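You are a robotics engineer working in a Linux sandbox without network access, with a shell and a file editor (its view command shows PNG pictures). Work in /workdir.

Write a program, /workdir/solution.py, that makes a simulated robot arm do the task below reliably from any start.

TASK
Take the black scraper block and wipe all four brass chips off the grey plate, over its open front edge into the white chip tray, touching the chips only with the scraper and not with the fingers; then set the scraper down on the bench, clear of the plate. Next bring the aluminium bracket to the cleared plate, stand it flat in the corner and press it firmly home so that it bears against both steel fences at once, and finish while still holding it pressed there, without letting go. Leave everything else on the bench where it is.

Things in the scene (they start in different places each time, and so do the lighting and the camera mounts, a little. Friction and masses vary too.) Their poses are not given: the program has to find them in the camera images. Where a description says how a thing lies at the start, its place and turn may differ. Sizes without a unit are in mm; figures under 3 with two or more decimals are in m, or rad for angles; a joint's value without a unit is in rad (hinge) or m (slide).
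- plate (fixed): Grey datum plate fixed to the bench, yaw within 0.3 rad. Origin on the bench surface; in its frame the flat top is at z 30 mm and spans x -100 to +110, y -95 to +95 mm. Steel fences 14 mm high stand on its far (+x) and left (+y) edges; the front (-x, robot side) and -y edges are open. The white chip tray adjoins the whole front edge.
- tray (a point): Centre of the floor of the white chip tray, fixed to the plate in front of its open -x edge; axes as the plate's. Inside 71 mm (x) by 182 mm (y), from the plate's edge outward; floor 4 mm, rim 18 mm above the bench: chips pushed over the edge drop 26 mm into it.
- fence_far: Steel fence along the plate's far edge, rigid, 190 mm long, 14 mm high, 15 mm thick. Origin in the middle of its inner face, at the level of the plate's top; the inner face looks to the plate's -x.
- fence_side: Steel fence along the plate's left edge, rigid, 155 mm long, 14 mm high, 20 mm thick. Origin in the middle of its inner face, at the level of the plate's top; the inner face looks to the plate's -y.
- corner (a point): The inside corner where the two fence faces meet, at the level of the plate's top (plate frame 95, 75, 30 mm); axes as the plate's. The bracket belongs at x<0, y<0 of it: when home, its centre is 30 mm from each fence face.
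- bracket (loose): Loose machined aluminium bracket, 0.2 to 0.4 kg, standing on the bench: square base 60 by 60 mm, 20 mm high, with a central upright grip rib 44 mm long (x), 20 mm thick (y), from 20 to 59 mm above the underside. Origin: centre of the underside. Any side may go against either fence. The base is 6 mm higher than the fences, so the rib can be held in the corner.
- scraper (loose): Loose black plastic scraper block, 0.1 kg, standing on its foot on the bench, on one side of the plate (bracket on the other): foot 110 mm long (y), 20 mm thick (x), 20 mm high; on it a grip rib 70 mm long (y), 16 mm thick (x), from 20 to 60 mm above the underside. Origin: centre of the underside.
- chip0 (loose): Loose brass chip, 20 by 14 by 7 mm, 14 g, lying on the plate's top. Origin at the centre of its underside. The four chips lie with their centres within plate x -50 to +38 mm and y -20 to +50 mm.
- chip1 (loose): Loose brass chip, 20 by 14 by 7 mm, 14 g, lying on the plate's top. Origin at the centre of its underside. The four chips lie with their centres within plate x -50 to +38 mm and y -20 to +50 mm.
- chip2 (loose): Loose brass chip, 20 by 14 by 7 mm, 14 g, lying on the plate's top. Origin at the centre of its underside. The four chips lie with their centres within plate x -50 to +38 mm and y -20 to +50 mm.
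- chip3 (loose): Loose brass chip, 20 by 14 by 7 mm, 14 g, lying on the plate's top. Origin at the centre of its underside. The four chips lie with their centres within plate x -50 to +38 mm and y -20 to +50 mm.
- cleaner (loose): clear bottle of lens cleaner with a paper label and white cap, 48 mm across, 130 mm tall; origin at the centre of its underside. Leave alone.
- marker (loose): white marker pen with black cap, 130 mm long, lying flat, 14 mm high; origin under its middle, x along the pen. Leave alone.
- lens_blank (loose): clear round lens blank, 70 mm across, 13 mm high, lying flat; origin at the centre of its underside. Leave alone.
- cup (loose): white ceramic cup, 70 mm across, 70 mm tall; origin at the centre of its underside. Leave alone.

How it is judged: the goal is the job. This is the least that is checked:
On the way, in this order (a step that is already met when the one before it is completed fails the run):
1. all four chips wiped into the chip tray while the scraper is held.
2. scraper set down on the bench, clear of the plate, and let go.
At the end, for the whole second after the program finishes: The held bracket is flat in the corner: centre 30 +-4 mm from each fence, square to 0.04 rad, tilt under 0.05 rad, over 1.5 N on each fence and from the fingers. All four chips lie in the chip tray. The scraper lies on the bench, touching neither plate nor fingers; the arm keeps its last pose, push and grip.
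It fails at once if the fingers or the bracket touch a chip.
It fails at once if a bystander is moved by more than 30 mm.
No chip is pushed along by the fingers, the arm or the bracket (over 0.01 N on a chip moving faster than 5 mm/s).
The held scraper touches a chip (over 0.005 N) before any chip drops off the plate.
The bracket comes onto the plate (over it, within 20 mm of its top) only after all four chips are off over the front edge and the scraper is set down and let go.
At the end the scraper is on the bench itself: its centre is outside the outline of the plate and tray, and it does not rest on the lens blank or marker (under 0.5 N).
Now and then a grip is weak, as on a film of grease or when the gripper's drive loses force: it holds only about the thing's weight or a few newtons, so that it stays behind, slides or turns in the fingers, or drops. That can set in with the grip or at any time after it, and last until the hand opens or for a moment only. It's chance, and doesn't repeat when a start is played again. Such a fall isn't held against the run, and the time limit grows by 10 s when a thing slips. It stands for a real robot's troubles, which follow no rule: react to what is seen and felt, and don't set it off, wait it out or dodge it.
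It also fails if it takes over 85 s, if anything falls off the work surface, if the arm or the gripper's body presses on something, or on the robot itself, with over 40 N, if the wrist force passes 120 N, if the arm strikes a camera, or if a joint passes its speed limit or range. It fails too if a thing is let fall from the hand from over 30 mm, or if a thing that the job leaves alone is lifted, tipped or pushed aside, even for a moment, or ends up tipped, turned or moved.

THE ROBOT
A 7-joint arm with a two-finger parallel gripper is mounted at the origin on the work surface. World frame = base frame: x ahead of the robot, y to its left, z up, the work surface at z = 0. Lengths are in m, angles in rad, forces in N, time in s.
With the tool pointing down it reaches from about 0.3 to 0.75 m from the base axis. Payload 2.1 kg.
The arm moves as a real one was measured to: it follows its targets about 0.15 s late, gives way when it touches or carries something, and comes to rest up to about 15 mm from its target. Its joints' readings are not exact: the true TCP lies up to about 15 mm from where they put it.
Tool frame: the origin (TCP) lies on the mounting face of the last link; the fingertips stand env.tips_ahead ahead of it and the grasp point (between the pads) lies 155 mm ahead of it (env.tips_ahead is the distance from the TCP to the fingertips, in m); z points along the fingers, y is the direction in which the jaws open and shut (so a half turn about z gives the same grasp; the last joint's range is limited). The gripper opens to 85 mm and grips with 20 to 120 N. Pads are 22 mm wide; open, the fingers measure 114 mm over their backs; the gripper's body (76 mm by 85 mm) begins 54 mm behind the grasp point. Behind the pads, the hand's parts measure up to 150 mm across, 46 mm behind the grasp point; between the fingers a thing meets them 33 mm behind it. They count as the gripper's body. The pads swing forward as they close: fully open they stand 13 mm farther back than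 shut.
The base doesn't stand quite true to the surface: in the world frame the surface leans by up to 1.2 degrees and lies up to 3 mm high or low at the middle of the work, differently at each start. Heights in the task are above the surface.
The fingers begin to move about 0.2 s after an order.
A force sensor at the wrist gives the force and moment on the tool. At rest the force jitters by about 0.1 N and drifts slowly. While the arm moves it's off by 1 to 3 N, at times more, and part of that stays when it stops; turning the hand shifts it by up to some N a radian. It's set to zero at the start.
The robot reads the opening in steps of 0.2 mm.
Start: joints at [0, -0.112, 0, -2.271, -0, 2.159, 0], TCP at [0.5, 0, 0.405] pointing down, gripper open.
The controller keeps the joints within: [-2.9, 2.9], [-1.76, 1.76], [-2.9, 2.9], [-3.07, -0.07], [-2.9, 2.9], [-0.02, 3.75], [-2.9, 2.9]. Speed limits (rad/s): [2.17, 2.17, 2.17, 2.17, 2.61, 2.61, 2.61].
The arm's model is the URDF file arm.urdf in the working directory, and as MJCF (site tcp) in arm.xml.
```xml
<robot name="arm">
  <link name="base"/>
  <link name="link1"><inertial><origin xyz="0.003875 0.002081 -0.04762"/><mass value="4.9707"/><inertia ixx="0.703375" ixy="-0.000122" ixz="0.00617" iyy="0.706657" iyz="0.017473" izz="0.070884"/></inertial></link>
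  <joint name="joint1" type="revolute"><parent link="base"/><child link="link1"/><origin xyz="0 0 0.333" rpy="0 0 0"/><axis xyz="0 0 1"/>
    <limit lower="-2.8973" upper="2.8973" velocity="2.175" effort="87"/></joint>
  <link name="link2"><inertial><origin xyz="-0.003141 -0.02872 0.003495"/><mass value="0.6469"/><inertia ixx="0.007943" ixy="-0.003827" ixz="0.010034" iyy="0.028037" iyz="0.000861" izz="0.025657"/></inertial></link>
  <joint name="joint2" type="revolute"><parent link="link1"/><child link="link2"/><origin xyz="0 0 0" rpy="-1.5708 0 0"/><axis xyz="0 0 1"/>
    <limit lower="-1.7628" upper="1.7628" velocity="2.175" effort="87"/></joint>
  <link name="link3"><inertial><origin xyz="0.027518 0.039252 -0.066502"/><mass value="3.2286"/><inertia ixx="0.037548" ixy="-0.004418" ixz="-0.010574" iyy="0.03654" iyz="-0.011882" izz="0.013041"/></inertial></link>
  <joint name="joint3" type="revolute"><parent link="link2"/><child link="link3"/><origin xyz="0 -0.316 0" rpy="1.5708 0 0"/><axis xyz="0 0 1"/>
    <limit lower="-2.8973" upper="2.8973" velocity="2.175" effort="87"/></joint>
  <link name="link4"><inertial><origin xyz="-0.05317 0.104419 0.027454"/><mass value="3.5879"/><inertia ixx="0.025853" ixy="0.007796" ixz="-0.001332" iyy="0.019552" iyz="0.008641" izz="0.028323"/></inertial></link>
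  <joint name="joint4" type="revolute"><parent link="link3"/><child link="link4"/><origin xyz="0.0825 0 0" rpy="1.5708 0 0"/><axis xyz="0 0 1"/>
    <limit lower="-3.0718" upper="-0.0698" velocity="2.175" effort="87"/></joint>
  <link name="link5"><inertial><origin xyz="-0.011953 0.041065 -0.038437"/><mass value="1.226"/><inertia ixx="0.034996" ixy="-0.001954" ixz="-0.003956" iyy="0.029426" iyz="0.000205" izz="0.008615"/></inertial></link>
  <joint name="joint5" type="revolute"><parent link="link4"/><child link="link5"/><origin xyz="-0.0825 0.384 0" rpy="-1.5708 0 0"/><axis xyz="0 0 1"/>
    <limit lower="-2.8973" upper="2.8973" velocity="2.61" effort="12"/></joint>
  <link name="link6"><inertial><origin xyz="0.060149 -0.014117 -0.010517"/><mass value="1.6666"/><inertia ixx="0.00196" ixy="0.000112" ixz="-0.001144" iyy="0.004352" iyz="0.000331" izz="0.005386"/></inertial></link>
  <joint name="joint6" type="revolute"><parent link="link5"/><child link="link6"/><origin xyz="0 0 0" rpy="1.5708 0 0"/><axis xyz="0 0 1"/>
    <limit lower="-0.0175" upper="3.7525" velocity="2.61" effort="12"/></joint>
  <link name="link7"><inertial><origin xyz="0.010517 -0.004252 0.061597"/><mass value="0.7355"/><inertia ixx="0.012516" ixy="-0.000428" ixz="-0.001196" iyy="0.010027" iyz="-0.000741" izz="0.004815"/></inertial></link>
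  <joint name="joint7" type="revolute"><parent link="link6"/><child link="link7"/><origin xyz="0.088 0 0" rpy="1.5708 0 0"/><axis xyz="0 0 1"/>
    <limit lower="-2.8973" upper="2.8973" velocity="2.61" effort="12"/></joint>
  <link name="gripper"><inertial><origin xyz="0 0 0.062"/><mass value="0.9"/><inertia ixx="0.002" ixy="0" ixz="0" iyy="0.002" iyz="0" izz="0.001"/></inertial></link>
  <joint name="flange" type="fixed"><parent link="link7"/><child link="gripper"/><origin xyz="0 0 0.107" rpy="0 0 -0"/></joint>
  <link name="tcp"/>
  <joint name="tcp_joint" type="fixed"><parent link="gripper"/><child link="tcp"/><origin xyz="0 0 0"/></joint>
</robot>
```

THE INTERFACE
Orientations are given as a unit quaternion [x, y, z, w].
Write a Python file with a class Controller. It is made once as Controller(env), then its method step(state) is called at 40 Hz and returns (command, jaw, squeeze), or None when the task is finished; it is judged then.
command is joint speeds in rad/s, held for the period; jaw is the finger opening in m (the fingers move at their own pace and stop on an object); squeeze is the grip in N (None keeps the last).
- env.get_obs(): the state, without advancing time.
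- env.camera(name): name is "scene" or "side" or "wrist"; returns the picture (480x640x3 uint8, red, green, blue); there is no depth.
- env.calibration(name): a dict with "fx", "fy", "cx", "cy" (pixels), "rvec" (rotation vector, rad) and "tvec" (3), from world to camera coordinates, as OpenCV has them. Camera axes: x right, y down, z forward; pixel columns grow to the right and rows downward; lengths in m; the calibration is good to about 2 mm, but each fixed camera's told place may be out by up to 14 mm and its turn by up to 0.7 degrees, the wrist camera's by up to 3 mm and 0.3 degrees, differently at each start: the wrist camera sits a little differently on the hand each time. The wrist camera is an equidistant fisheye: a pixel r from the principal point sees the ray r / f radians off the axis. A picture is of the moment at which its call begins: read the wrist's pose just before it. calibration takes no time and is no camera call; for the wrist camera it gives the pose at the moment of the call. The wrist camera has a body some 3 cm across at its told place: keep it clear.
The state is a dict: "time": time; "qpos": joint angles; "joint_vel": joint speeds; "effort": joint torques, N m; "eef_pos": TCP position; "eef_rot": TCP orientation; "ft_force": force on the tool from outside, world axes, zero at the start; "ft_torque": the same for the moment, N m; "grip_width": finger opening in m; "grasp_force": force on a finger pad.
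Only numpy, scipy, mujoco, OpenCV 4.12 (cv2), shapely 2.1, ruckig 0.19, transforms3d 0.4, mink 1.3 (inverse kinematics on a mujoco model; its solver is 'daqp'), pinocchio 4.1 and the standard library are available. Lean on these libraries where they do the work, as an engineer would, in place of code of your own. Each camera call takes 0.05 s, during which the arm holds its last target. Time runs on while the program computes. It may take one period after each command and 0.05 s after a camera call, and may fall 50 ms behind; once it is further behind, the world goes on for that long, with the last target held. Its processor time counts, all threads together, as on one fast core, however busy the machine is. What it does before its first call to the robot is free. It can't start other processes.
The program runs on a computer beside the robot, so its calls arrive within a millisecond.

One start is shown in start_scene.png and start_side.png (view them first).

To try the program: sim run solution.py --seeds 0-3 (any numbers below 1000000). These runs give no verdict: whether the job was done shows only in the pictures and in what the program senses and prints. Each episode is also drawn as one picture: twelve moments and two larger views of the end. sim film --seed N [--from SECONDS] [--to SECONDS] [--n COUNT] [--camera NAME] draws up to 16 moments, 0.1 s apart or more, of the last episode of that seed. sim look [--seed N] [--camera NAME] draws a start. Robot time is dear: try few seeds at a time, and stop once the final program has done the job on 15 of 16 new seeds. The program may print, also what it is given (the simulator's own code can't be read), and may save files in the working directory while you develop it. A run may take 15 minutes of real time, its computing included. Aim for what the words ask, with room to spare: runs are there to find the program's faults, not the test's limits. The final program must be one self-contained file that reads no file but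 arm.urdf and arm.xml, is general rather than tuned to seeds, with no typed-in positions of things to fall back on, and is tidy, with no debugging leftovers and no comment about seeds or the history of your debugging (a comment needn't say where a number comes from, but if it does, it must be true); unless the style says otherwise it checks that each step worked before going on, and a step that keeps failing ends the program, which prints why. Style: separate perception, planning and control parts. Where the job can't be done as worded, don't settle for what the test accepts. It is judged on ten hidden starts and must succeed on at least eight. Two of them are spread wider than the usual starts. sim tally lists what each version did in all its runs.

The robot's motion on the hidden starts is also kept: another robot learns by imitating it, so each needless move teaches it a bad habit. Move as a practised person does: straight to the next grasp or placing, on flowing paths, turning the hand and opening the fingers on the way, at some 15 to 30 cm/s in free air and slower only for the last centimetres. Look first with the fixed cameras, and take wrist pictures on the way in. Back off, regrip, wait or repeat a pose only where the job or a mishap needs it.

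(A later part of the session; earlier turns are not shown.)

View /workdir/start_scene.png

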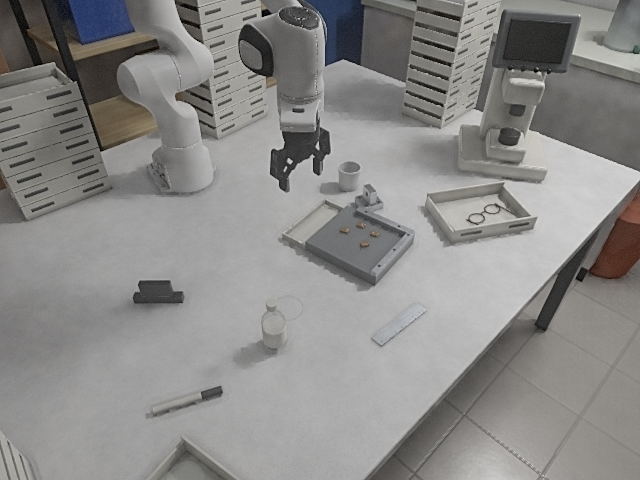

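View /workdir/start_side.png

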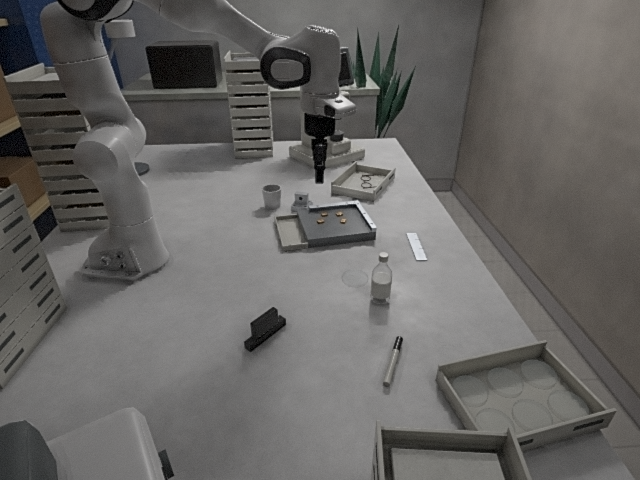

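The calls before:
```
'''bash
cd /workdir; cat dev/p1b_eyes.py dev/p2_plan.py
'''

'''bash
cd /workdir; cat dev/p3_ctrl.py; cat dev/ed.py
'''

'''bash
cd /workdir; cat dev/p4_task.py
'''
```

```text
def locate(view, shape, expected, reach):
    """The pose of a thing within reach of where it is expected in a wrist view, or None."""
    turn = 0.03 if shape is PLATE else 0.07
    wide = reach > 0.015
    frame, support = fit_best(view, shape, expected, (0.01, 0.01, 0.008, 0.006, 0.006, 0.06), reach,
                              max(reach / 10, 0.0015), (-turn, 0, turn) if wide else (0,), 2.5,
                              (-0.008, 0, 0.008) if wide else (0,), 2)
    trace("locate", len(shape.low), support, difference(frame, expected), view, shape, frame)
    in_sight = view.sees(view.edges_of(shape, frame)[1]).sum()
    if support < (0.35 if shape is PLATE else 0.42) or in_sight < 28:
        return None
    sight = frame[:3, 3] - view.eye  # one picture gives the distance only roughly
    return shifted(frame, sight * 0.3 * (expected - frame)[2, 3] / sight[2])


def held_pose(view, shape, grip):
    """A held thing's pose in the hand's frame, close to the given one, and the fit's support."""
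    across = np.abs(grip[1, :3]) > 0.7
    spread = np.r_[np.where(across, 0.003, 0.0015), np.full(3, 0.002)]
    frame, support = fit([view], shape, view.hand @ grip, spread, (10, 8, 5, 3, 2))
    trace("held", len(shape.low), support, difference(inverse(view.hand) @ frame, grip), view, shape, frame)
    return inverse(view.hand) @ frame, support


def slipped_pose(view, shape, grip):
    """The pose in the hand's frame of a thing that may have slid and turned between the pads."""
    across = np.abs(grip[1, :3]) > 0.7
    spread = np.r_[np.where(across, 0.003, 0.008), np.where(across, 0.02, 0.003)]
    pads = view.hand @ pose(turn=(np.pi / 2, 0, 0))
    places, rest = grid(0.021, 0.021, 0.003) + (0, 0.009, 0), inverse(pads) @ view.hand @ grip
    guesses = search([view], shape, pads, places, (0,), 3.0, 2, 0.007, rest) \
        + search([view], shape, pads, places, (-0.3, -0.15, 0.15, 0.3), 3.0, rest=rest)
    fits = [fit([view], shape, guess, spread, (8, 6, 4, 2)) for _, guess in guesses]
    frame, support = max(fits, key=lambda f: f[1] + 0.2 * hole_match(view, shape, f[0])
                         - 0.3 * np.linalg.norm(difference(f[0], view.hand @ grip)[3:]))
    trace("slipped", len(shape.low), support, difference(inverse(view.hand) @ frame, grip), view, shape, frame)
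    return inverse(view.hand) @ frame, support


def largest_shift(shape, a, b):
    return np.linalg.norm(apply(a, shape.corners) - apply(b, shape.corners), axis=1).max()


def find_fallen(view, shape, plate, place, reach):
    """The pose of a thing that has fallen within reach of a place (x, y in the plate's frame),
    standing, leaning or lying, or None."""
    leans = [(0, 0, 0), (0.3, 0, 0), (0, 0.3, 0), (0.55, 0, 0), (0, 0.55, 0)]
    if shape is SCRAPER:
        sides = [rotation(lean) @ rotation((0, 1.62, 0))
                 for lean in ((0, 0, 0), (0.3, 0, 0), (-0.3, 0, 0), (0, 0.45, 0), (0, -0.45, 0))]
    else:
        sides = [rotation(turn) for turn in ((1.57, 0, 0), (2.04, 0, 0), (0, 1.7, 0))]
    step, blur = (0.004, 3.0) if view.fisheye else (0.005, 1.5)
    best = (0.0, 0.0, None)
    for turn in [rotation(lean) for lean in leans] + sides:
        rest = pose(-turn @ shape.centre, turn)
        height = -apply(rest, shape.corners)[:, 2].min()
        places = grid(reach, reach, step) + np.r_[place, height]
        places = np.vstack([places[~over_plate(places, -0.01)],
                            places[over_plate(places, 0.01, TRAY_FRONT)] + UP * 0.028])
        if shape is SCRAPER:
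            places = places[darkness(view, plate, apply(plate, places))]
        else:
            places = with_edges([view], plate, places, 0.0)
        period = np.pi if turn[2, 2] > 0.99 else 2 * np.pi
        for _, guess in search([view], shape, plate, places, np.arange(0, period, 0.13), blur, 2, 0.012, rest):
            spread = (0.01, 0.01, 0.01, 0.1, 0.1, 0.1) if view.fisheye else (0.005,) * 3 + (0.05,) * 3
            frame, support = fit([view], shape, guess, spread, (9, 7, 5, 4, 3, 2, 2) if view.fisheye else (3, 2))
            best = max(best, (likeness(view, shape, frame, plate), support, frame), key=lambda b: b[0] + b[1])
        if best[1] > 0.72 and best[0] > 0.4 and period == np.pi:
            break
    if best[2] is not None: trace("fallen", len(shape.low), best[1], np.r_[difference(inverse(plate) @ best[2], np.eye(4)), best[0]], view, shape, best[2])
    return best[2] if best[1] > 0.5 and best[0] > 0.2 else None


class Eyes:
    """Takes the pictures and keeps the cameras' corrections."""

    def __init__(self, env, arm):
        self.env, self.arm = env, arm
        self.shifts = {"scene": np.zeros(3), "side": np.zeros(3)}

    def catch_up(self):
        self.arm.sense(self.env.get_obs())

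    def picture(self, name):
        self.catch_up()
        calibration, arm = self.env.calibration(name), self.arm
        view = View(self.env.camera(name), calibration, arm.opening if name == "wrist" else None, arm.hand)
        if name == "wrist":
            view.from_world = view.from_world @ arm.tool @ flat_pose(z=GRASP_AHEAD) @ inverse(arm.hand)
        else:
            view.from_world = view.from_world @ pose(self.shifts[name])
        return view

    def survey(self):
        """Poses of the plate, the chips (in its frame), the scraper, the bracket, the bottle and
        the cup. The plate also serves to bring the cameras into agreement: the fixed ones correct
        the hand's turn, and the wrist camera corrects their places."""
        fixed, wrist = [self.picture(name) for name in self.shifts], self.picture("wrist")
        plate = find_plate(fixed, wrist)
        chips = chips_on_plate(wrist, plate)
        seen = [plate_in_fixed_view(view, plate) for view in fixed]
        turn = Rotation.from_matrix([frame[:3, :3] for frame in seen]).mean().as_matrix()
        correction = np.clip(wrap(yaw_of(plate) - yaw_of(turn)), -0.06, 0.06)
        self.arm.turn_mount(correction)
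        plate = wrist.hand @ flat_pose(yaw=correction) @ inverse(wrist.hand) @ plate
        for name, view, frame in zip(self.shifts, fixed, seen):
            sight = (frame[:3, 3] - view.eye) / np.linalg.norm(frame[:3, 3] - view.eye)
            error = frame[:3, 3] - plate[:3, 3]
            self.shifts[name] = error - sight * (error @ sight)
            view.from_world = view.from_world @ pose(self.shifts[name])
            view.hide_hand()
        things = find_loose_things(fixed, pose(plate[:3, 3], turn))
        self.catch_up()
        return plate, chips, *things


# ======================================================================================
# Planning
# ======================================================================================

HAND_RADIUS = 0.075
TRAVEL_SPEED, TURN_SPEED, ACCELERATION = 0.28, 1.4, 0.9


class Path:
    """A timed path of the hand: straight runs joined by round corners, turning on the way.
    It neither bends nor turns within the `straight` lengths from its two ends, and its last
    `creep` metres are covered at creep_speed."""

    def __init__(self, start, goal, corners=(), speed=TRAVEL_SPEED, creep=0.0, creep_speed=0.04,
                 straight=(0.0, 0.0)):
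        points = self._rounded([start[:3, 3], *corners, goal[:3, 3]], straight)
        along = np.r_[0, np.cumsum(np.linalg.norm(np.diff(points, axis=0), axis=1) + 1e-7)]
        self.length = along[-1]
        self.arc = np.linspace(0, self.length, max(int(self.length / MM), 8))
        self.points = np.column_stack([np.interp(self.arc, along, c) for c in points.T])
        self.start, self.turn = start, difference(goal, start)[3:]
        first, last = (0.0, self.length)
        if len(corners):
            first = min(0.6 * np.linalg.norm(corners[0] - start[:3, 3]), 0.035)
            last -= 0.7 * np.linalg.norm(corners[-1] - goal[:3, 3])
        first, last = max(first, straight[0]), min(last, self.length - straight[1])
        share = np.clip((self.arc - first) / max(last - first, 1e-6), 0, 1)
        self.turned = share * share * (3 - 2 * share)
        self._set_timing(speed, creep, creep_speed)

    @staticmethod
    def _rounded(points, straight):
        def cut(leg, at_end, keep):
            length = np.linalg.norm(leg)
            return limited(leg, min(0.09, min(0.62 * length, length - keep) if at_end else 0.5 * length))

        curve = [points[0]]
        u = np.linspace(0, 1, 120)[:, None]
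        for k in range(1, len(points) - 1):
            entry = points[k] + cut(points[k - 1] - points[k], k == 1, straight[0])
            leave = points[k] + cut(points[k + 1] - points[k], k == len(points) - 2, straight[1])
            curve.extend((1 - u) ** 2 * entry + 2 * u * (1 - u) * points[k] + u ** 2 * leave)
        return np.array(curve + [points[-1]])

    def _set_timing(self, speed, creep, creep_speed):
        step = self.arc[1]
        bend = np.linalg.norm(np.gradient(np.gradient(self.points, step, axis=0), step, axis=0), axis=1)
        twist = np.gradient(self.turned, step) * np.linalg.norm(self.turn)
        limit = np.minimum(np.sqrt(ACCELERATION / (bend + 1e-6)), TURN_SPEED / (twist + 1e-6))
        limit = np.minimum(limit, speed)
        if creep:
            limit = np.minimum(limit, creep_speed + 4.5 * np.maximum(self.length - self.arc - creep, 0))
        limit[[0, -1]] = 0
        gain = 2 * ACCELERATION * self.arc
        squared = np.minimum(np.minimum.accumulate(limit ** 2 - gain) + gain,
                             np.minimum.accumulate((limit ** 2 + gain)[::-1])[::-1] - gain)
        speeds = np.sqrt(np.maximum(squared, 0))
        times = np.r_[0, np.cumsum(2 * step / (speeds[1:] + speeds[:-1]))] + 3 * DT
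        self.times = np.arange(0, times[-1] + 4 * DT, DT)
        self.progress = gaussian_filter1d(np.interp(self.times, times, self.arc), 2.0, mode="nearest")
        self.progress = np.interp(self.progress, self.progress[[0, -1]], (0, self.length))
        self.duration = self.times[-1]

    def at(self, time):
        """The pose at a time, and the length still to go."""
        arc = np.interp(time, self.times, self.progress)
        turn = rotation(self.turn * np.interp(arc, self.arc, self.turned)) @ self.start[:3, :3]
        return pose([np.interp(arc, self.arc, c) for c in self.points.T], turn), self.length - arc


def distance_to_segment(point, a, b):
    share = np.clip((point - a) @ (b - a) / max((b - a) @ (b - a), 1e-9), 0, 1)
    return np.linalg.norm(a + share * (b - a) - point)


def travel_path(start, goal, plate, bystanders, below, clearance, approach, **timing):
    """Up, across and down to the goal. What hangs `below` the hand passes `clearance` above the
    bench, and over any bystander (shape, pose) near the way; the last descent is `approach` long."""
    a, b = apply(inverse(plate), [start[:3, 3], goal[:3, 3]])
    straight = np.zeros(2)
    for shape, frame in bystanders:
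        centre, near = (inverse(plate) @ frame)[:2, 3], shape.radius + HAND_RADIUS + 0.015
        if distance_to_segment(centre, a[:2], b[:2]) < near:
            clearance = max(clearance, shape.height + 0.028)
        for k, end in enumerate((a, b)):
            if np.linalg.norm(centre - end[:2]) < near:
                straight[k] = max(straight[k], shape.height + below - end[2])
    height = clearance + below
    corners = [np.r_[b[:2], max(height, b[2] + approach)]]
    if a[2] < height - 0.005 and np.linalg.norm(a[:2] - b[:2]) > 0.01:
        corners.insert(0, np.r_[a[:2], height])
    return Path(start, goal, apply(plate, corners), straight=straight, **timing)


def hand_down(height, yaw):
    """The hand pointing down a frame's z axis, at a height and yaw in that frame."""
    return flat_pose(z=height, yaw=yaw) @ pose(turn=(np.pi, 0, 0))


def pad_setback(opening):
    """How much farther back than when shut the pads stand at an opening."""
    return np.interp(opening, (0.03, 0.044, 0.07, 0.085), (0, 0.002, 0.008, 0.013))


class Grasp:
    """A way to hold a rib: the hand's pose in the thing's frame and the width between the pads."""

    def __init__(self, hand, width, play=0.024):
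        self.hand, self.width = hand, width
        self.opening = min(width + play, 0.085)


def upright_grasps(shape, tip_height):
    """The two usual grasps from above across a shape's rib, then two for tight places, which
    hold it higher and open less."""
    size = (shape.high - shape.low)[1, :2]
    yaw = np.pi / 2 if size[0] < size[1] else 0.0
    return [Grasp(hand_down(tip_height + rise + TIPS_BEYOND, yaw + flip), size.min(), play)
            for rise, play in ((0.0, 0.024), (0.007, 0.016)) for flip in (0, np.pi)]


def slanted_grasps(shape):
    """Grasps across or along a shape's rib that lean about the jaws' axis, for a toppled thing."""
    size, foot_top = (shape.high - shape.low)[1], shape.low[1, 2]
    for yaw, lean in itertools.product(np.arange(4) * np.pi / 2, (-0.9, -0.75, -0.4, 0.4, 0.75, 0.9)):
        tips = hand_down(foot_top + 0.005 + 0.011 * abs(np.sin(lean)), yaw)
        tips = tips @ pose((-0.003 * np.sign(lean), 0, 0), (0, lean, 0))
        width = np.abs(tips[:3, 1]) @ size
        yield Grasp(tips @ flat_pose(z=pad_setback(width) - TIPS_BEYOND), width)


def hand_clearance(hand, grasp, plate, bystanders, chips):
    """The least distance from the opened hand to the bench and the things known to be on it."""
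    half, tip = grasp.opening / 2, TIPS_BEYOND - pad_setback(grasp.width)
    spheres = [(x, side * (half + y), z, 0.0) for x in (-0.011, 0.011) for side in (-1, 1)
               for y, z in ((0, tip), (0.008, tip), (0.015, -0.02), (0.032, -0.032), (0.064 - half, -0.07))]
    spheres += [(0, 0, -0.09, 0.05), (-0.066, 0, -0.123, 0.03), (0, 0, -0.17, 0.06), (0, 0, -0.26, 0.10)]
    centres, radii = apply(inverse(plate) @ hand, np.array(spheres)[:, :3]), np.array(spheres)[:, 3]
    outside = np.maximum(np.maximum(PLATE.low - centres[:, None], centres[:, None] - PLATE.high), 0)
    distances = [centres[:, 2], np.linalg.norm(outside, axis=2).min(1)]
    cylinders = [((inverse(plate) @ frame)[:2, 3], shape.radius + 0.008, shape.height + 0.005)
                 for shape, frame in bystanders]
    cylinders += [(chip[:2], CHIP_REACH + 0.003, chip[2] + CHIP_HEIGHT) for chip in chips]
    for centre, radius, top in cylinders:
        sideways = np.linalg.norm(centres[:, :2] - centre, axis=1) - radius
        distances.append(np.hypot(np.maximum(sideways, 0), np.maximum(centres[:, 2] - top, 0)))
    return (np.min(distances, 0) - radii).min()


def rests_on_bench(shape, frame, plate):
    """Whether a thing lies flat on the bench itself, clear of the plate and the tray."""
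    corners = apply(inverse(plate) @ frame, shape.corners)
    heights = np.sort(corners[:, 2])
    outline = MultiPoint(corners[:, :2]).convex_hull
    fixture = box(TRAY_FRONT, -PLATE_HALF_WIDTH, PLATE_BACK, PLATE_HALF_WIDTH)
    return heights[0] < 0.012 and heights[3] - heights[0] < 0.006 and outline.distance(fixture) > 0.008


def turning_cost(hand, last_joint, goals):
    """How far the hand turns on its way through some poses, with a penalty for nearing the end
    of the last joint's range."""
    cost = 0.0
    for goal in goals:
        turn = wrap(yaw_of(goal) - yaw_of(hand))
        last_joint += np.arctan2(goal[1, 3], goal[0, 3]) - np.arctan2(hand[1, 3], hand[0, 3]) - turn
        cost += abs(turn) + 20 * max(abs(last_joint) - 2.4, 0)
        hand = goal
    return cost


def wiping_line(chips):
    """Start x and y, in the plate's frame, of a stroke that gathers the chips, seen or not: midway
    between the farthest chip and the far fence, and clear of the side fence."""
    farthest = chips[:, 0].max(initial=CHIPS_MAX_X) + CHIP_REACH
    highest = CORNER[1] - SCRAPER_HALF[1] - 0.007
    lowest_chip = chips[:, 1].min(initial=0.0)
    return (farthest + CORNER[0]) / 2, min(highest, lowest_chip - CHIP_REACH + SCRAPER_HALF[1])
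```

```text
# ======================================================================================
# Control
# ======================================================================================

class Arm:
    """Servo that makes the hand follow `reference` and push on things.

    The arm acts as a damped spring about its joint targets, with a delay and dry friction. The
    servo sets the targets off from the wanted joint angles by what the motion, the friction and
    the wanted force need, and integrates the error that is left."""

    JOINT_STIFFNESS = np.diag([40.0, 30, 50, 25, 35, 25, 10])
    JOINT_DAMPING = np.diag([4.0, 6, 5, 5, 3, 2, 1])
    TOOL_STIFFNESS = np.diag([750.0] * 3 + [15.0] * 3)
    TOOL_DAMPING = np.diag([37.0] * 3 + [2.0] * 3)
    FRICTION = 0.8 * np.array([0.7, 1.0, 0.7, 0.9, 0.74, 0.92, 0.52])
    DELAY = 0.125
    MAX_SPEED = np.array([1.8, 1.8, 1.8, 1.8, 2.2, 2.2, 2.4])

    def __init__(self):
        self.model = mujoco.MjModel.from_xml_path("arm.xml")
        self.kinematics = mink.Configuration(self.model)
        self.tool_task = mink.FrameTask("tcp", "site", position_cost=1.0, orientation_cost=0.5)
        self.posture_task = mink.PostureTask(self.model, cost=[0, 0, 0.004, 0, 0, 0, 0])
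        self.limits = [mink.ConfigurationLimit(self.model, min_distance_from_limits=0.08)]
        self.mount = flat_pose(z=GRASP_AHEAD)
        self.state = None
        self.pausing = False
        self.forces = deque(maxlen=3)
        self.jaw, self.squeeze = 0.085, 80.0
        self.weight = 0.0
        self.zero, self.ramp, self.trim = np.zeros((3, 3))
        self.relax()

    def start(self, state):
        self.sense(state)
        self.target = np.array(state["qpos"])
        self.kinematics.update(self.target)
        self.posture_task.set_target(self.target)
        self.reference = self.hand
        self.history = deque([(state["time"] - DT, self.target.copy())], maxlen=12)
        self.speed, self.friction, self.bias = np.zeros((3, 7))
        self.elapsed = DT

    def sense(self, state):
        fresh = self.state is None or state["time"] > self.time
        self.state = state
        self.time, self.opening = state["time"], state["grip_width"]
        self.tool = pose(state["eef_pos"], Rotation.from_quat(state["eef_rot"]).as_matrix())
        self.hand = self.tool @ self.mount
        if fresh:
            self.forces.append(np.array(state["ft_force"]))

    def turn_mount(self, angle):
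        """Allow for the hand's being turned about its axis from where the joint readings put it."""
        turn = flat_pose(yaw=angle)
        self.mount, self.hand, self.reference = self.mount @ turn, self.hand @ turn, self.reference @ turn

    @property
    def exerted(self):
        """The force that the hand puts on its surroundings, since the last tare."""
        return self.zero - np.mean(self.forces, 0)

    def tare(self):
        self.zero = np.mean(self.forces, 0)

    def press(self, directions, forces):
        """Hold forces, in place of positions, along some orthogonal directions."""
        self.yielding = np.transpose(directions) @ directions
        self.wanted = np.asarray(forces) @ directions

    def yield_to_contact(self):
        """Move the reference to where the hand is along the pressed directions, keeping the force."""
        offset = self.yielding @ (self.hand[:3, 3] - self.reference[:3, 3])
        self.reference = shifted(self.reference, offset)
        self.ramp = self.wanted.copy()
        angles = self._solve(self.kinematics, self.reference)
        self.history = deque([(time, angles) for time, _ in self.history], self.history.maxlen)
        self.speed = np.zeros(7)

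    def relax(self):
        """Go back to holding positions, and let the force fade."""
        self.ramp = self.ramp + self.trim
        self.yielding, self.wanted, self.trim = np.zeros((3, 3)), np.zeros(3), np.zeros(3)

    def _solve(self, configuration, hand):
        self.tool_task.set_target(mink.SE3.from_matrix(hand @ inverse(self.mount)))
        for _ in range(2):
            configuration.integrate_inplace(
                mink.solve_ik(configuration, [self.tool_task, self.posture_task], DT, "daqp",
                              damping=1e-4, limits=self.limits), DT)
        return configuration.q

    def can_reach(self, goals):
        """Whether the hand can go through some poses with the joints well inside their ranges."""
        scratch, hand = mink.Configuration(self.model, self.kinematics.q), self.reference
        low, high = self.model.jnt_range.T
        for goal in goals:
            for share in np.linspace(0, 1, 12):
                angles = self._solve(scratch, displaced(hand, share * difference(goal, hand)))
                if np.any(angles < low + 0.15) or np.any(angles > high - 0.15) or angles[3] > -0.6:
                    return False
            hand = goal
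        return True

    def _motion(self):
        """The reference's joint angles, speeds and accelerations as of one period ago."""
        angles = self._solve(self.kinematics, self.reference)
        elapsed = max(self.time - self.history[-1][0], DT)
        speed = (angles - self.history[-1][1]) / elapsed
        acceleration = (speed - self.speed) * 2 / (elapsed + self.elapsed)
        self.speed, self.elapsed = speed, elapsed
        self.history.append((self.time, angles))
        return (angles - DT * (speed + acceleration * (elapsed - DT) / 2),
                speed + acceleration * (elapsed / 2 - DT), np.clip(acceleration, -6, 6))

    def _dynamics(self):
        """Jacobians at the flange and at the foot of a held thing, and the mass matrix."""
        data, site = self.kinematics.data, self.model.site("tcp")
        flange, foot, mass = np.zeros((6, 7)), np.zeros((6, 7)), np.zeros((7, 7))
        mujoco.mj_jacSite(self.model, data, flange[:3], flange[3:], site.id)
        mujoco.mj_jac(self.model, data, foot[:3], foot[3:], apply(self.reference, (0, 0, 0.035)),
                      site.bodyid[0])
        mujoco.mj_forward(self.model, data)
        for row, unit in zip(mass, np.eye(7)):
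            mujoco.mj_mulM(self.model, data, row, unit)
        return flange, foot, mass

    def command(self):
        """The joint speeds for this period."""
        angles, speed, acceleration = self._motion()
        times, past = map(np.array, zip(*self.history))
        error = [np.interp(self.time - self.DELAY, times, p) for p in past.T] - self.state["qpos"]
        flange, foot, mass = self._dynamics()
        error -= np.linalg.pinv(foot)[:, :3] @ self.yielding @ foot[:3] @ error

        stiffness = self.JOINT_STIFFNESS + flange.T @ self.TOOL_STIFFNESS @ flange
        damping = self.JOINT_DAMPING + flange.T @ self.TOOL_DAMPING @ flange
        self.bias = np.clip(self.bias + 2.5 * DT * stiffness @ error, -6, 6)
        self.friction += 0.3 * (self.FRICTION * np.clip((speed + 4 * error) / 0.025, -1, 1) - self.friction)
        self.ramp += limited(self.wanted - self.ramp, 30 * DT)
        self.trim = limited(self.trim + 1.5 * DT * self.yielding @ (self.ramp - self.exerted), 10)
        force = self.ramp + self.trim + UP * self.weight
        torque = damping @ speed + mass @ acceleration + self.friction + self.bias + foot[:3].T @ force

        target = angles + np.linalg.solve(stiffness, torque)
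        if self.pausing:  # the target is about to stand for two periods: centre it in that gap
            target += speed * DT
        command = np.clip((target - self.target) / DT, -self.MAX_SPEED, self.MAX_SPEED)
        self.target = self.target + command * DT
        return command


class Move:
    """Leads the arm's reference along a path whose goal can be changed on the way. `looks` are
    the (earliest, latest) lengths still to go at which a picture is to be taken."""

    def __init__(self, arm, path, looks=()):
        self.arm, self.path, self.looks = arm, path, list(looks)
        self.planned = path.at(path.duration)[0]
        self.wanted, self.eased, self.offset = np.zeros((3, 6))
        self.time, self.clock, self.remaining = 0.0, None, path.length

    @property
    def settled(self):
        return np.linalg.norm((self.wanted - self.offset)[:3]) < 0.5 * MM

    @property
    def done(self):
        return self.time >= self.path.duration and self.settled

    def look_due(self):
        """Whether a picture is due: as soon as the hand doesn't hide the goal, or at the latest."""
        if not self.looks:
            return False
        ahead, aside, _ = apply(inverse(self.arm.hand), self.planned[:3, 3])
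        earliest, latest = self.looks[0]
        hidden = ahead > (0.02 if abs(aside) < 0.025 else -0.01)
        if self.remaining > (latest if hidden else earliest):
            return False
        self.looks.pop(0)
        return True

    def aim(self, goal):
        self.wanted = difference(goal, self.planned)

    def advance(self):
        periods = 1 if self.clock is None else min(round((self.arm.time - self.clock) / DT), 6)
        self.clock = self.arm.time
        for _ in range(periods):
            self.time += DT
            self.eased += 0.25 * (self.wanted - self.eased)
            self.offset += 0.25 * (self.eased - self.offset)
        frame, self.remaining = self.path.at(self.time)
        self.arm.reference = displaced(frame, self.offset)

    def brake(self):
        """Come to rest on the path, one period per step."""
        for rate in np.linspace(1, 0, 10):
            self.time += rate * DT
            self.arm.reference = displaced(self.path.at(self.time)[0], self.offset)
            yield


def sub(f,*pairs):
    s=open(f'dev/{f}.py').read()
    for a,b in zip(pairs[::2],pairs[1::2]):
        if isinstance(a,tuple):
            i=s.index(a[0]); j=s.index(a[1],i); s=s[:i]+b+s[j:]
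        else:
            assert a in s,a
            s=s.replace(a,b)
    open(f'dev/{f}.py','w').write(s)
```

```text
# ======================================================================================
# Task
# ======================================================================================

TRIES = 5
SQUEEZE, WEAK_GRIP, FAILING_GRIP = 80.0, 45.0, 20.0
TOUCH_FORCE, WIPE_FORCE, FENCE_FORCE, SEAT_FORCE = 2.2, 4.0, 12.0, 5.0
OVERTRAVEL, CREEP = 0.007, 0.018


class Thing:
    """What is known of a thing to be handled. While it is held, `grasp` is how and `grip` is its
    pose in the hand's frame; after a fall, `lost_at` is where to look for it."""

    def __init__(self, name, shape, frame, tip_height, weight):
        self.name, self.shape, self.weight = name, shape, weight
        self.frame = frame
        self.grasps = upright_grasps(shape, tip_height)
        self.home = self.grasp = self.grip = self.lost_at = None
        self.support, self.slipped = 0.0, False


class Job:
    """The task, as generators that yield once per control period."""

    def __init__(self, eyes, arm):
        self.eyes, self.arm = eyes, arm
        self.move = None
        self.plate = self.chips = self.nearby_chips = self.bystanders = None

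    def run(self):
        self.plate, self.chips, scraper, bracket, bottle, cup = self.eyes.survey()
        self.bystanders = [(BOTTLE, bottle), (CUP, cup)]
        scraper = Thing("scraper", SCRAPER, scraper, 0.029, 1.0)
        bracket = Thing("bracket", BRACKET, bracket, 0.027, 3.0)
        yield from self.attempt("wiping the plate", self.wipe, scraper)
        yield from self.attempt("putting the scraper away", self.put_away, scraper)
        yield from self.attempt("seating the bracket", self.seat, bracket)

    def attempt(self, title, step, thing):
        for tries_left in reversed(range(TRIES)):
            try:
                return (yield from step(thing))
            except Mishap as mishap:
                if not tries_left:
                    raise Failure(f"{title} keeps failing: {mishap}")
                print(f"Trouble {title}: {mishap}.")
                note("mishap")
                self.arm.relax()
                if self.move:
                    yield from self.move.brake()
                self.move = None

    # ---- the three steps ----

    def wipe(self, scraper):
        arm = self.arm
        x, y = wiping_line(self.chips)
        starts = [flat_pose(x, y, PLATE_TOP, yaw) for yaw in (0, np.pi)]
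        yield from self.take(scraper, starts)
        start = self.handiest(scraper, starts)
        yield from self.land_on_plate(scraper, start, WIPE_FORCE)
        note("stroke")
        end = self.plate @ shifted(start, (PLATE_FRONT + SCRAPER_HALF[0] - 0.003 - x, 0, 0)) @ inverse(scraper.grip)

        def watch():
            self.check_grip(scraper)
            if np.linalg.norm(arm.exerted) > 25:
                raise Mishap("the scraper caught on something")

        yield from self.follow(Path(arm.reference, self.level_with_hand(end), speed=0.12, creep=0.03,
                                    creep_speed=0.08), watch)
        scraper.frame = arm.reference @ scraper.grip
        self.chips = chips_on_plate(self.eyes.picture("scene"), self.plate)
        self.eyes.catch_up()
        arm.relax()
        if len(self.chips):
            raise Mishap("chips are left on the plate")

    def put_away(self, scraper):
        yield from self.find_again(scraper)
        if scraper.grip is None:
            if self.toppled(scraper):
                yield from self.stand_up(scraper)
            if rests_on_bench(SCRAPER, scraper.frame, self.plate):
                return
        yield from self.take(scraper, [inverse(self.plate) @ scraper.home])
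        home = self.plate @ self.handiest(
            scraper, [inverse(self.plate) @ scraper.home @ flat_pose(yaw=yaw) for yaw in (0, np.pi)])

        def look():
            self.check_hold(self.eyes.picture("wrist"), scraper)
            yield home

        yield from self.land(scraper, home, WIPE_FORCE, look, [(0.08, 0.08)])
        self.arm.jaw = scraper.grasp.opening
        yield
        if all(len(spilled_chips(self.eyes.picture(name), self.plate)) for name in ("scene", "side")):
            raise Failure("a chip has jumped out of the tray")
        self.eyes.catch_up()
        yield from self.release(scraper)

    def seat(self, bracket):
        arm = self.arm
        x, y = CORNER[:2] - BRACKET_HALF
        landings = [flat_pose(x - 0.007, y - 0.007, PLATE_TOP, k * np.pi / 2) for k in range(4)]
        yield from self.take(bracket, landings)
        landing = self.handiest(bracket, landings)
        yield from self.land_on_plate(bracket, landing, SEAT_FORCE)
        note("slide")
        seated = shifted(landing, (0.007, 0.007, 0))
        home = self.level_with_hand(self.plate @ seated @ inverse(bracket.grip))
        yield from self.follow(Path(arm.reference, home, speed=0.04), lambda: self.check_grip(bracket))
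        note("press")
        axes = self.plate[:3, :3].T * [[1], [1], [-1]]
        arm.press(axes, [FENCE_FORCE, FENCE_FORCE, SEAT_FORCE])
        recent = deque(maxlen=12)
        for _ in range(round(3 / DT)):
            yield
            self.check_grip(bracket)
            if np.max(axes[:2] @ (arm.hand - home)[:3, 3]) > 0.007 or arm.state["grasp_force"] < WEAK_GRIP:
                break
            recent.append(arm.hand[:3, 3] if np.min(axes[:2] @ arm.exerted) > 0.85 * FENCE_FORCE else None)
            if len(recent) == recent.maxlen and all(p is not None for p in recent) \
                    and np.ptp(recent, axis=0).max() < 0.4 * MM:
                if self.sits_in_corner(bracket, seated):
                    return
                break
        bracket.frame = self.plate @ seated
        yield from self.release(bracket)
        raise Mishap("the bracket did not press home firmly")

    def sits_in_corner(self, bracket, seated):
        view = self.eyes.picture("wrist")
        self.check_hold(view, bracket)
        plate = locate(view, PLATE, self.plate, 0.004)
        self.plate = self.plate if plate is None else plate
        error = difference(inverse(self.plate) @ view.hand @ bracket.grip, seated)
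        note("end", error * 1e3, self.arm.exerted @ self.plate[:3, :3])
        return np.abs(error[:3]).max() < 0.003 and np.abs(error[3:]).max() < 0.025

    # ---- taking and placing ----

    def take(self, thing, places):
        """See to it that the thing is held firmly and upright, ready to go to one of some places."""
        if thing.grip is not None:
            if thing.grasp in thing.grasps and not thing.slipped:
                return
            yield from self.put_back(thing)
        yield from self.find_again(thing)
        if self.toppled(thing):
            yield from self.stand_up(thing)
        if self.toppled(thing):
            raise Failure(f"the {thing.name} has toppled where the hand cannot stand it up")

        def cost(grasp):
            hand = thing.frame @ grasp.hand
            turning = min(self.turning([hand, self.plate @ place @ grasp.hand]) for place in places)
            room = hand_clearance(hand, grasp, self.plate, self.bystanders, ())
            return turning + 300 * max(0.010 - room, 0) - 30 * grasp.opening

        yield from self.pick(thing, min(thing.grasps, key=cost))

    def pick(self, thing, grasp):
        arm = self.arm
        note("pick")
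        arm.jaw, arm.squeeze = grasp.opening, SQUEEZE
        sightings = []

        def look():
            frame = locate(self.eyes.picture("wrist"), thing.shape, thing.frame, 0.008 if sightings else 0.025)
            if frame is not None:
                sightings.append(frame)
                thing.frame = frame
            yield thing.frame @ grasp.hand

        def watch():
            if self.move.remaining > 0.06:
                arm.tare()
            elif not sightings:
                thing.lost_at = thing.frame[:3, 3]
                raise Mishap(f"the {thing.name} is not where it was expected")
            elif arm.exerted @ -self.plate[:3, 2] > 10:
                thing.lost_at = thing.frame[:3, 3]
                raise Mishap(f"the fingers ran into something at the {thing.name}")
            elif self.move.remaining < 0.003 and self.move.settled:
                arm.jaw = 0.0

        goal = thing.frame @ grasp.hand
        gap = difference(goal, arm.reference)
        if np.linalg.norm(gap[:3]) < 0.03 and np.linalg.norm(gap[3:]) < 0.7 and arm.opening > grasp.width + 0.006:
            sightings.append(thing.frame)
            arm.tare()
            yield from self.follow(Path(arm.reference, next(look()), speed=0.08), watch)
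        else:
            path = travel_path(arm.reference, goal, self.plate, self.bystanders, TIPS_BEYOND, 0.10, 0.095,
                               creep=0.006, creep_speed=0.05)
            yield from self.follow(path, watch, look, [(0.15, 0.09), (0.048, 0.048)])
        note("close")
        arm.jaw = 0.0
        openings = deque(maxlen=8)
        for _ in range(round(1.5 / DT)):
            yield
            openings.append(arm.opening)
            stopped = len(openings) == openings.maxlen and np.ptp(openings) < 0.5 * MM
            if arm.state["grasp_force"] > 0.5 * SQUEEZE or stopped and arm.opening < grasp.width + 0.004:
                break
        if abs(arm.opening - grasp.width) > 0.004:
            thing.lost_at = thing.frame[:3, 3]
            yield from self.open_fingers(grasp.opening)
            raise Mishap(f"the fingers did not close on the {thing.name}'s rib")
        view = self.eyes.picture("wrist")
        thing.grip, thing.support = held_pose(view, thing.shape, inverse(view.hand) @ thing.frame)
        thing.grasp, thing.frame, thing.slipped = grasp, view.hand @ thing.grip, False
        thing.home = thing.frame if thing.home is None else thing.home
        arm.weight = thing.weight

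    def land(self, thing, place, force, look=None, looks=()):
        """Carry the held thing to a place and let it down until it bears with a force. look()
        yields the place anew."""
        arm, down = self.arm, -self.plate[:3, 2]
        note("carry")

        def goal():
            return shifted(place @ inverse(thing.grip), down * OVERTRAVEL)

        def height():
            return (place @ inverse(thing.grip) - arm.hand)[:3, 3] @ down

        def aim():
            nonlocal place
            for place in look():
                yield goal()

        close = False

        def watch():
            nonlocal close
            self.check_grip(thing)
            if arm.state["grasp_force"] < FAILING_GRIP and np.linalg.norm((arm.hand - thing.frame)[:2, 3]) < 0.07:
                thing.slipped = True
                raise Mishap(f"the grip on the {thing.name} gave way")
            if self.move.remaining > 0.05 or self.move.time < 0.3:
                arm.tare()
            elif close:
                return arm.exerted @ down > TOUCH_FORCE
            elif thing.slipped and arm.exerted @ down > 5:
                return True
            elif arm.exerted @ down > 8:
                raise Mishap(f"the {thing.name} came down on something")
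            elif self.move.remaining < CREEP - 0.005:
                close = True
                arm.tare()

        below = (place @ inverse(thing.grip) - place)[:3, 3] @ -down
        if np.linalg.norm((arm.hand @ thing.grip - place)[:3, 3]) < 0.015 and abs(height()) < 0.004:
            close = True
            arm.tare()
        else:
            path = travel_path(arm.reference, goal(), self.plate, self.bystanders, below, 0.075, 0.05,
                               creep=CREEP, creep_speed=0.04)
            yield from self.follow(path, watch, aim, looks)
        note("touch", height() * 1e3)
        arm.press([down], [force])
        arm.yield_to_contact()
        for _ in range(round(1.5 / DT)):
            self.check_grip(thing)
            if arm.exerted @ down > TOUCH_FORCE and (height() < 0.009 or thing.slipped):
                thing.frame = shifted(arm.hand @ thing.grip, down * height())
                return
            yield
        raise Mishap(f"the {thing.name} did not come to rest on the surface")

    def land_on_plate(self, thing, place, force):
        """Land on a place in the plate's frame; a thing that slipped on the way is gripped anew."""

        def look():
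            view = self.eyes.picture("wrist")
            self.check_hold(view, thing)
            yield self.plate @ place
            plate = locate(view, PLATE, self.plate, 0.012)
            if plate is not None:
                self.plate = plate
            yield self.plate @ place

        yield from self.land(thing, self.plate @ place, force, look, [(0.07, 0.06)])
        if thing.slipped or self.arm.state["grasp_force"] < FAILING_GRIP:
            yield from self.release(thing)
            raise Mishap(f"the {thing.name} slipped in the fingers")

    def release(self, thing):
        note("open")
        self.arm.relax()
        self.arm.weight = 0.0
        yield from self.open_fingers(thing.grasp.opening)
        thing.grip = None

    def open_fingers(self, opening):
        self.arm.jaw = opening
        for _ in range(round(1.5 / DT)):
            if self.arm.opening > opening - 0.008:
                return
            yield
        raise Failure("the fingers do not open")

    # ---- mishaps ----

    def check_grip(self, thing):
        if self.arm.opening < thing.grasp.width - 0.005:
            thing.lost_at = (self.arm.hand @ thing.grip)[:3, 3]
            thing.grip, self.arm.weight, self.arm.jaw = None, 0.0, thing.grasp.opening
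            raise Mishap(f"the {thing.name} slipped out of the fingers")

    def put_back(self, thing):
        """Return a badly held thing to where it was taken from, and let go of it."""
        arm, up = self.arm, self.plate[:3, 2]
        goal = thing.frame @ inverse(thing.grip)
        gap = (arm.reference - goal)[:3, 3]
        corners = [goal[:3, 3] + up * (gap @ up)] if np.linalg.norm(gap[:2]) > 0.01 and gap @ up > 0.02 else []

        def watch():
            self.check_grip(thing)
            if self.move.time < 0.1:
                arm.tare()
            return arm.exerted @ -up > 7

        if np.linalg.norm(gap) > 0.002:
            yield from self.follow(Path(arm.reference, goal, corners, 0.15, creep=0.004), watch)
        yield from self.release(thing)

    def toppled(self, thing):
        return tilt_of(thing.frame, self.plate) > 0.6

    def check_hold(self, view, thing):
        """Compare the held thing with how it looked when it was gripped, then hide it in the view."""
        grip, support = held_pose(view, thing.shape, thing.grip)
        if support < thing.support - 0.15 or largest_shift(thing.shape, grip, thing.grip) > 0.003:
            other, other_support = slipped_pose(view, thing.shape, grip)
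            if other_support > support + 0.08:
                grip, support = other, other_support
        thing.slipped |= support < 0.4 or largest_shift(thing.shape, grip, thing.grip) > 0.006
        thing.grip = grip
        view.hide(apply(view.hand @ grip, thing.shape.corners))

    def find_again(self, thing):
        """Look down on where a lost thing should be; failing that, ask the scene camera."""
        if thing.lost_at is None:
            return
        arm = self.arm
        note("find")
        arm.jaw = 0.07
        place = apply(inverse(self.plate), thing.lost_at)[:2]
        now = inverse(self.plate) @ arm.reference
        above = self.plate @ pose(np.r_[place, 0]) @ hand_down(0.18, yaw_of(now)) @ flat_pose(0.035)
        corner = apply(self.plate, np.r_[now[:2, 3], 0.18])
        yield from self.follow(Path(arm.reference, above, [corner] if now[2, 3] < 0.14 else ()))
        for _ in range(6):
            yield
        view = self.eyes.picture("wrist")
        frame = find_fallen(view, thing.shape, self.plate, place, 0.09)
        self.eyes.catch_up()
        if frame is None:
            view = self.eyes.picture("scene")
            view.hide_hand()
            frame = find_fallen(view, thing.shape, self.plate, place, 0.2)
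            self.eyes.catch_up()
            if frame is not None:
                thing.lost_at = apply(frame, thing.shape.centre)
            raise Mishap(f"the {thing.name} is not in sight")
        thing.frame, thing.lost_at = frame, None
        on_plate = chips_on_plate(view, self.plate)
        self.chips = np.vstack([self.chips, on_plate])
        self.nearby_chips = np.vstack([on_plate, chips_in_tray(view, self.plate)])

    def stand_up(self, thing):
        """Take a toppled thing with a slanted hand and stand it on the bench, where it lies or
        where it came from, if there is room for that."""
        local = inverse(self.plate) @ thing.frame
        places = [thing.home @ flat_pose(yaw=yaw) for yaw in (0, np.pi)]
        if rests_on_bench(thing.shape, thing.frame, self.plate):
            axis = np.cross(local[:3, 2], UP)
            upright = rotation(axis / np.linalg.norm(axis) * tilt_of(local, np.eye(4))) @ local[:3, :3]
            places.append(self.plate @ flat_pose(*apply(local, thing.shape.centre)[:2], 0, yaw_of(upright)))
        options = []
        for grasp, place in itertools.product(slanted_grasps(thing.shape), places):
            hands = [thing.frame @ grasp.hand, place @ grasp.hand]
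            slant = max(np.pi - tilt_of(hand, self.plate) for hand in hands)
            room = min(hand_clearance(h, grasp, self.plate, self.bystanders, self.nearby_chips) for h in hands)
            if slant < 1.0 and room > 0.001:
                way = np.linalg.norm((hands[1] - hands[0])[:3, 3])
                options.append((5 * slant + self.turning(hands) + 10 * way, hands, grasp, place))
        for _, hands, grasp, place in sorted(options, key=lambda option: option[0]):
            if self.arm.can_reach(hands):
                self.eyes.catch_up()
                yield from self.pick(thing, grasp)
                yield from self.land(thing, place, WIPE_FORCE)
                yield from self.release(thing)
                return

    # ---- moving ----

    def follow(self, path, watch=None, look=None, looks=()):
        """Follow a path. watch() may end the move by returning true. look() is started when a
        picture is due; it may spread its work over some periods, and yields the goal anew."""
        arm, move = self.arm, Move(self.arm, path, looks)
        self.move, looking = move, iter(())
        while not move.done:
            goal = next(looking, None)
            if goal is not None:
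                move.aim(goal)
            self.eyes.catch_up()
            if watch and watch():
                break
            move.advance()
            arm.pausing = move.look_due()
            yield
            if arm.pausing:
                arm.pausing, looking = False, look()
        self.move = None

    def turning(self, goals):
        return turning_cost(self.arm.hand, self.arm.state["qpos"][6], goals)

    def handiest(self, thing, places):
        """The place, in the plate's frame, that the held thing gets to with the least turning."""
        return min(places, key=lambda place: self.turning([self.plate @ place @ inverse(thing.grip)]))

    def level_with_hand(self, goal):
        up = self.plate[:3, 2]
        return shifted(goal, up * ((self.arm.reference - goal)[:3, 3] @ up))


class Controller:
    def __init__(self, env):
        self.arm = Arm()
        self.steps = Job(Eyes(env, self.arm), self.arm).run()

    def step(self, state):
        if self.arm.state is None:
            self.arm.start(state)
        self.arm.sense(state)
        try:
            next(self.steps)
        except StopIteration:
            return None
        except Failure as failure:
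            print(f"Stopped: {failure}.")
            return None
        return self.arm.command(), self.arm.jaw, self.arm.squeeze
```

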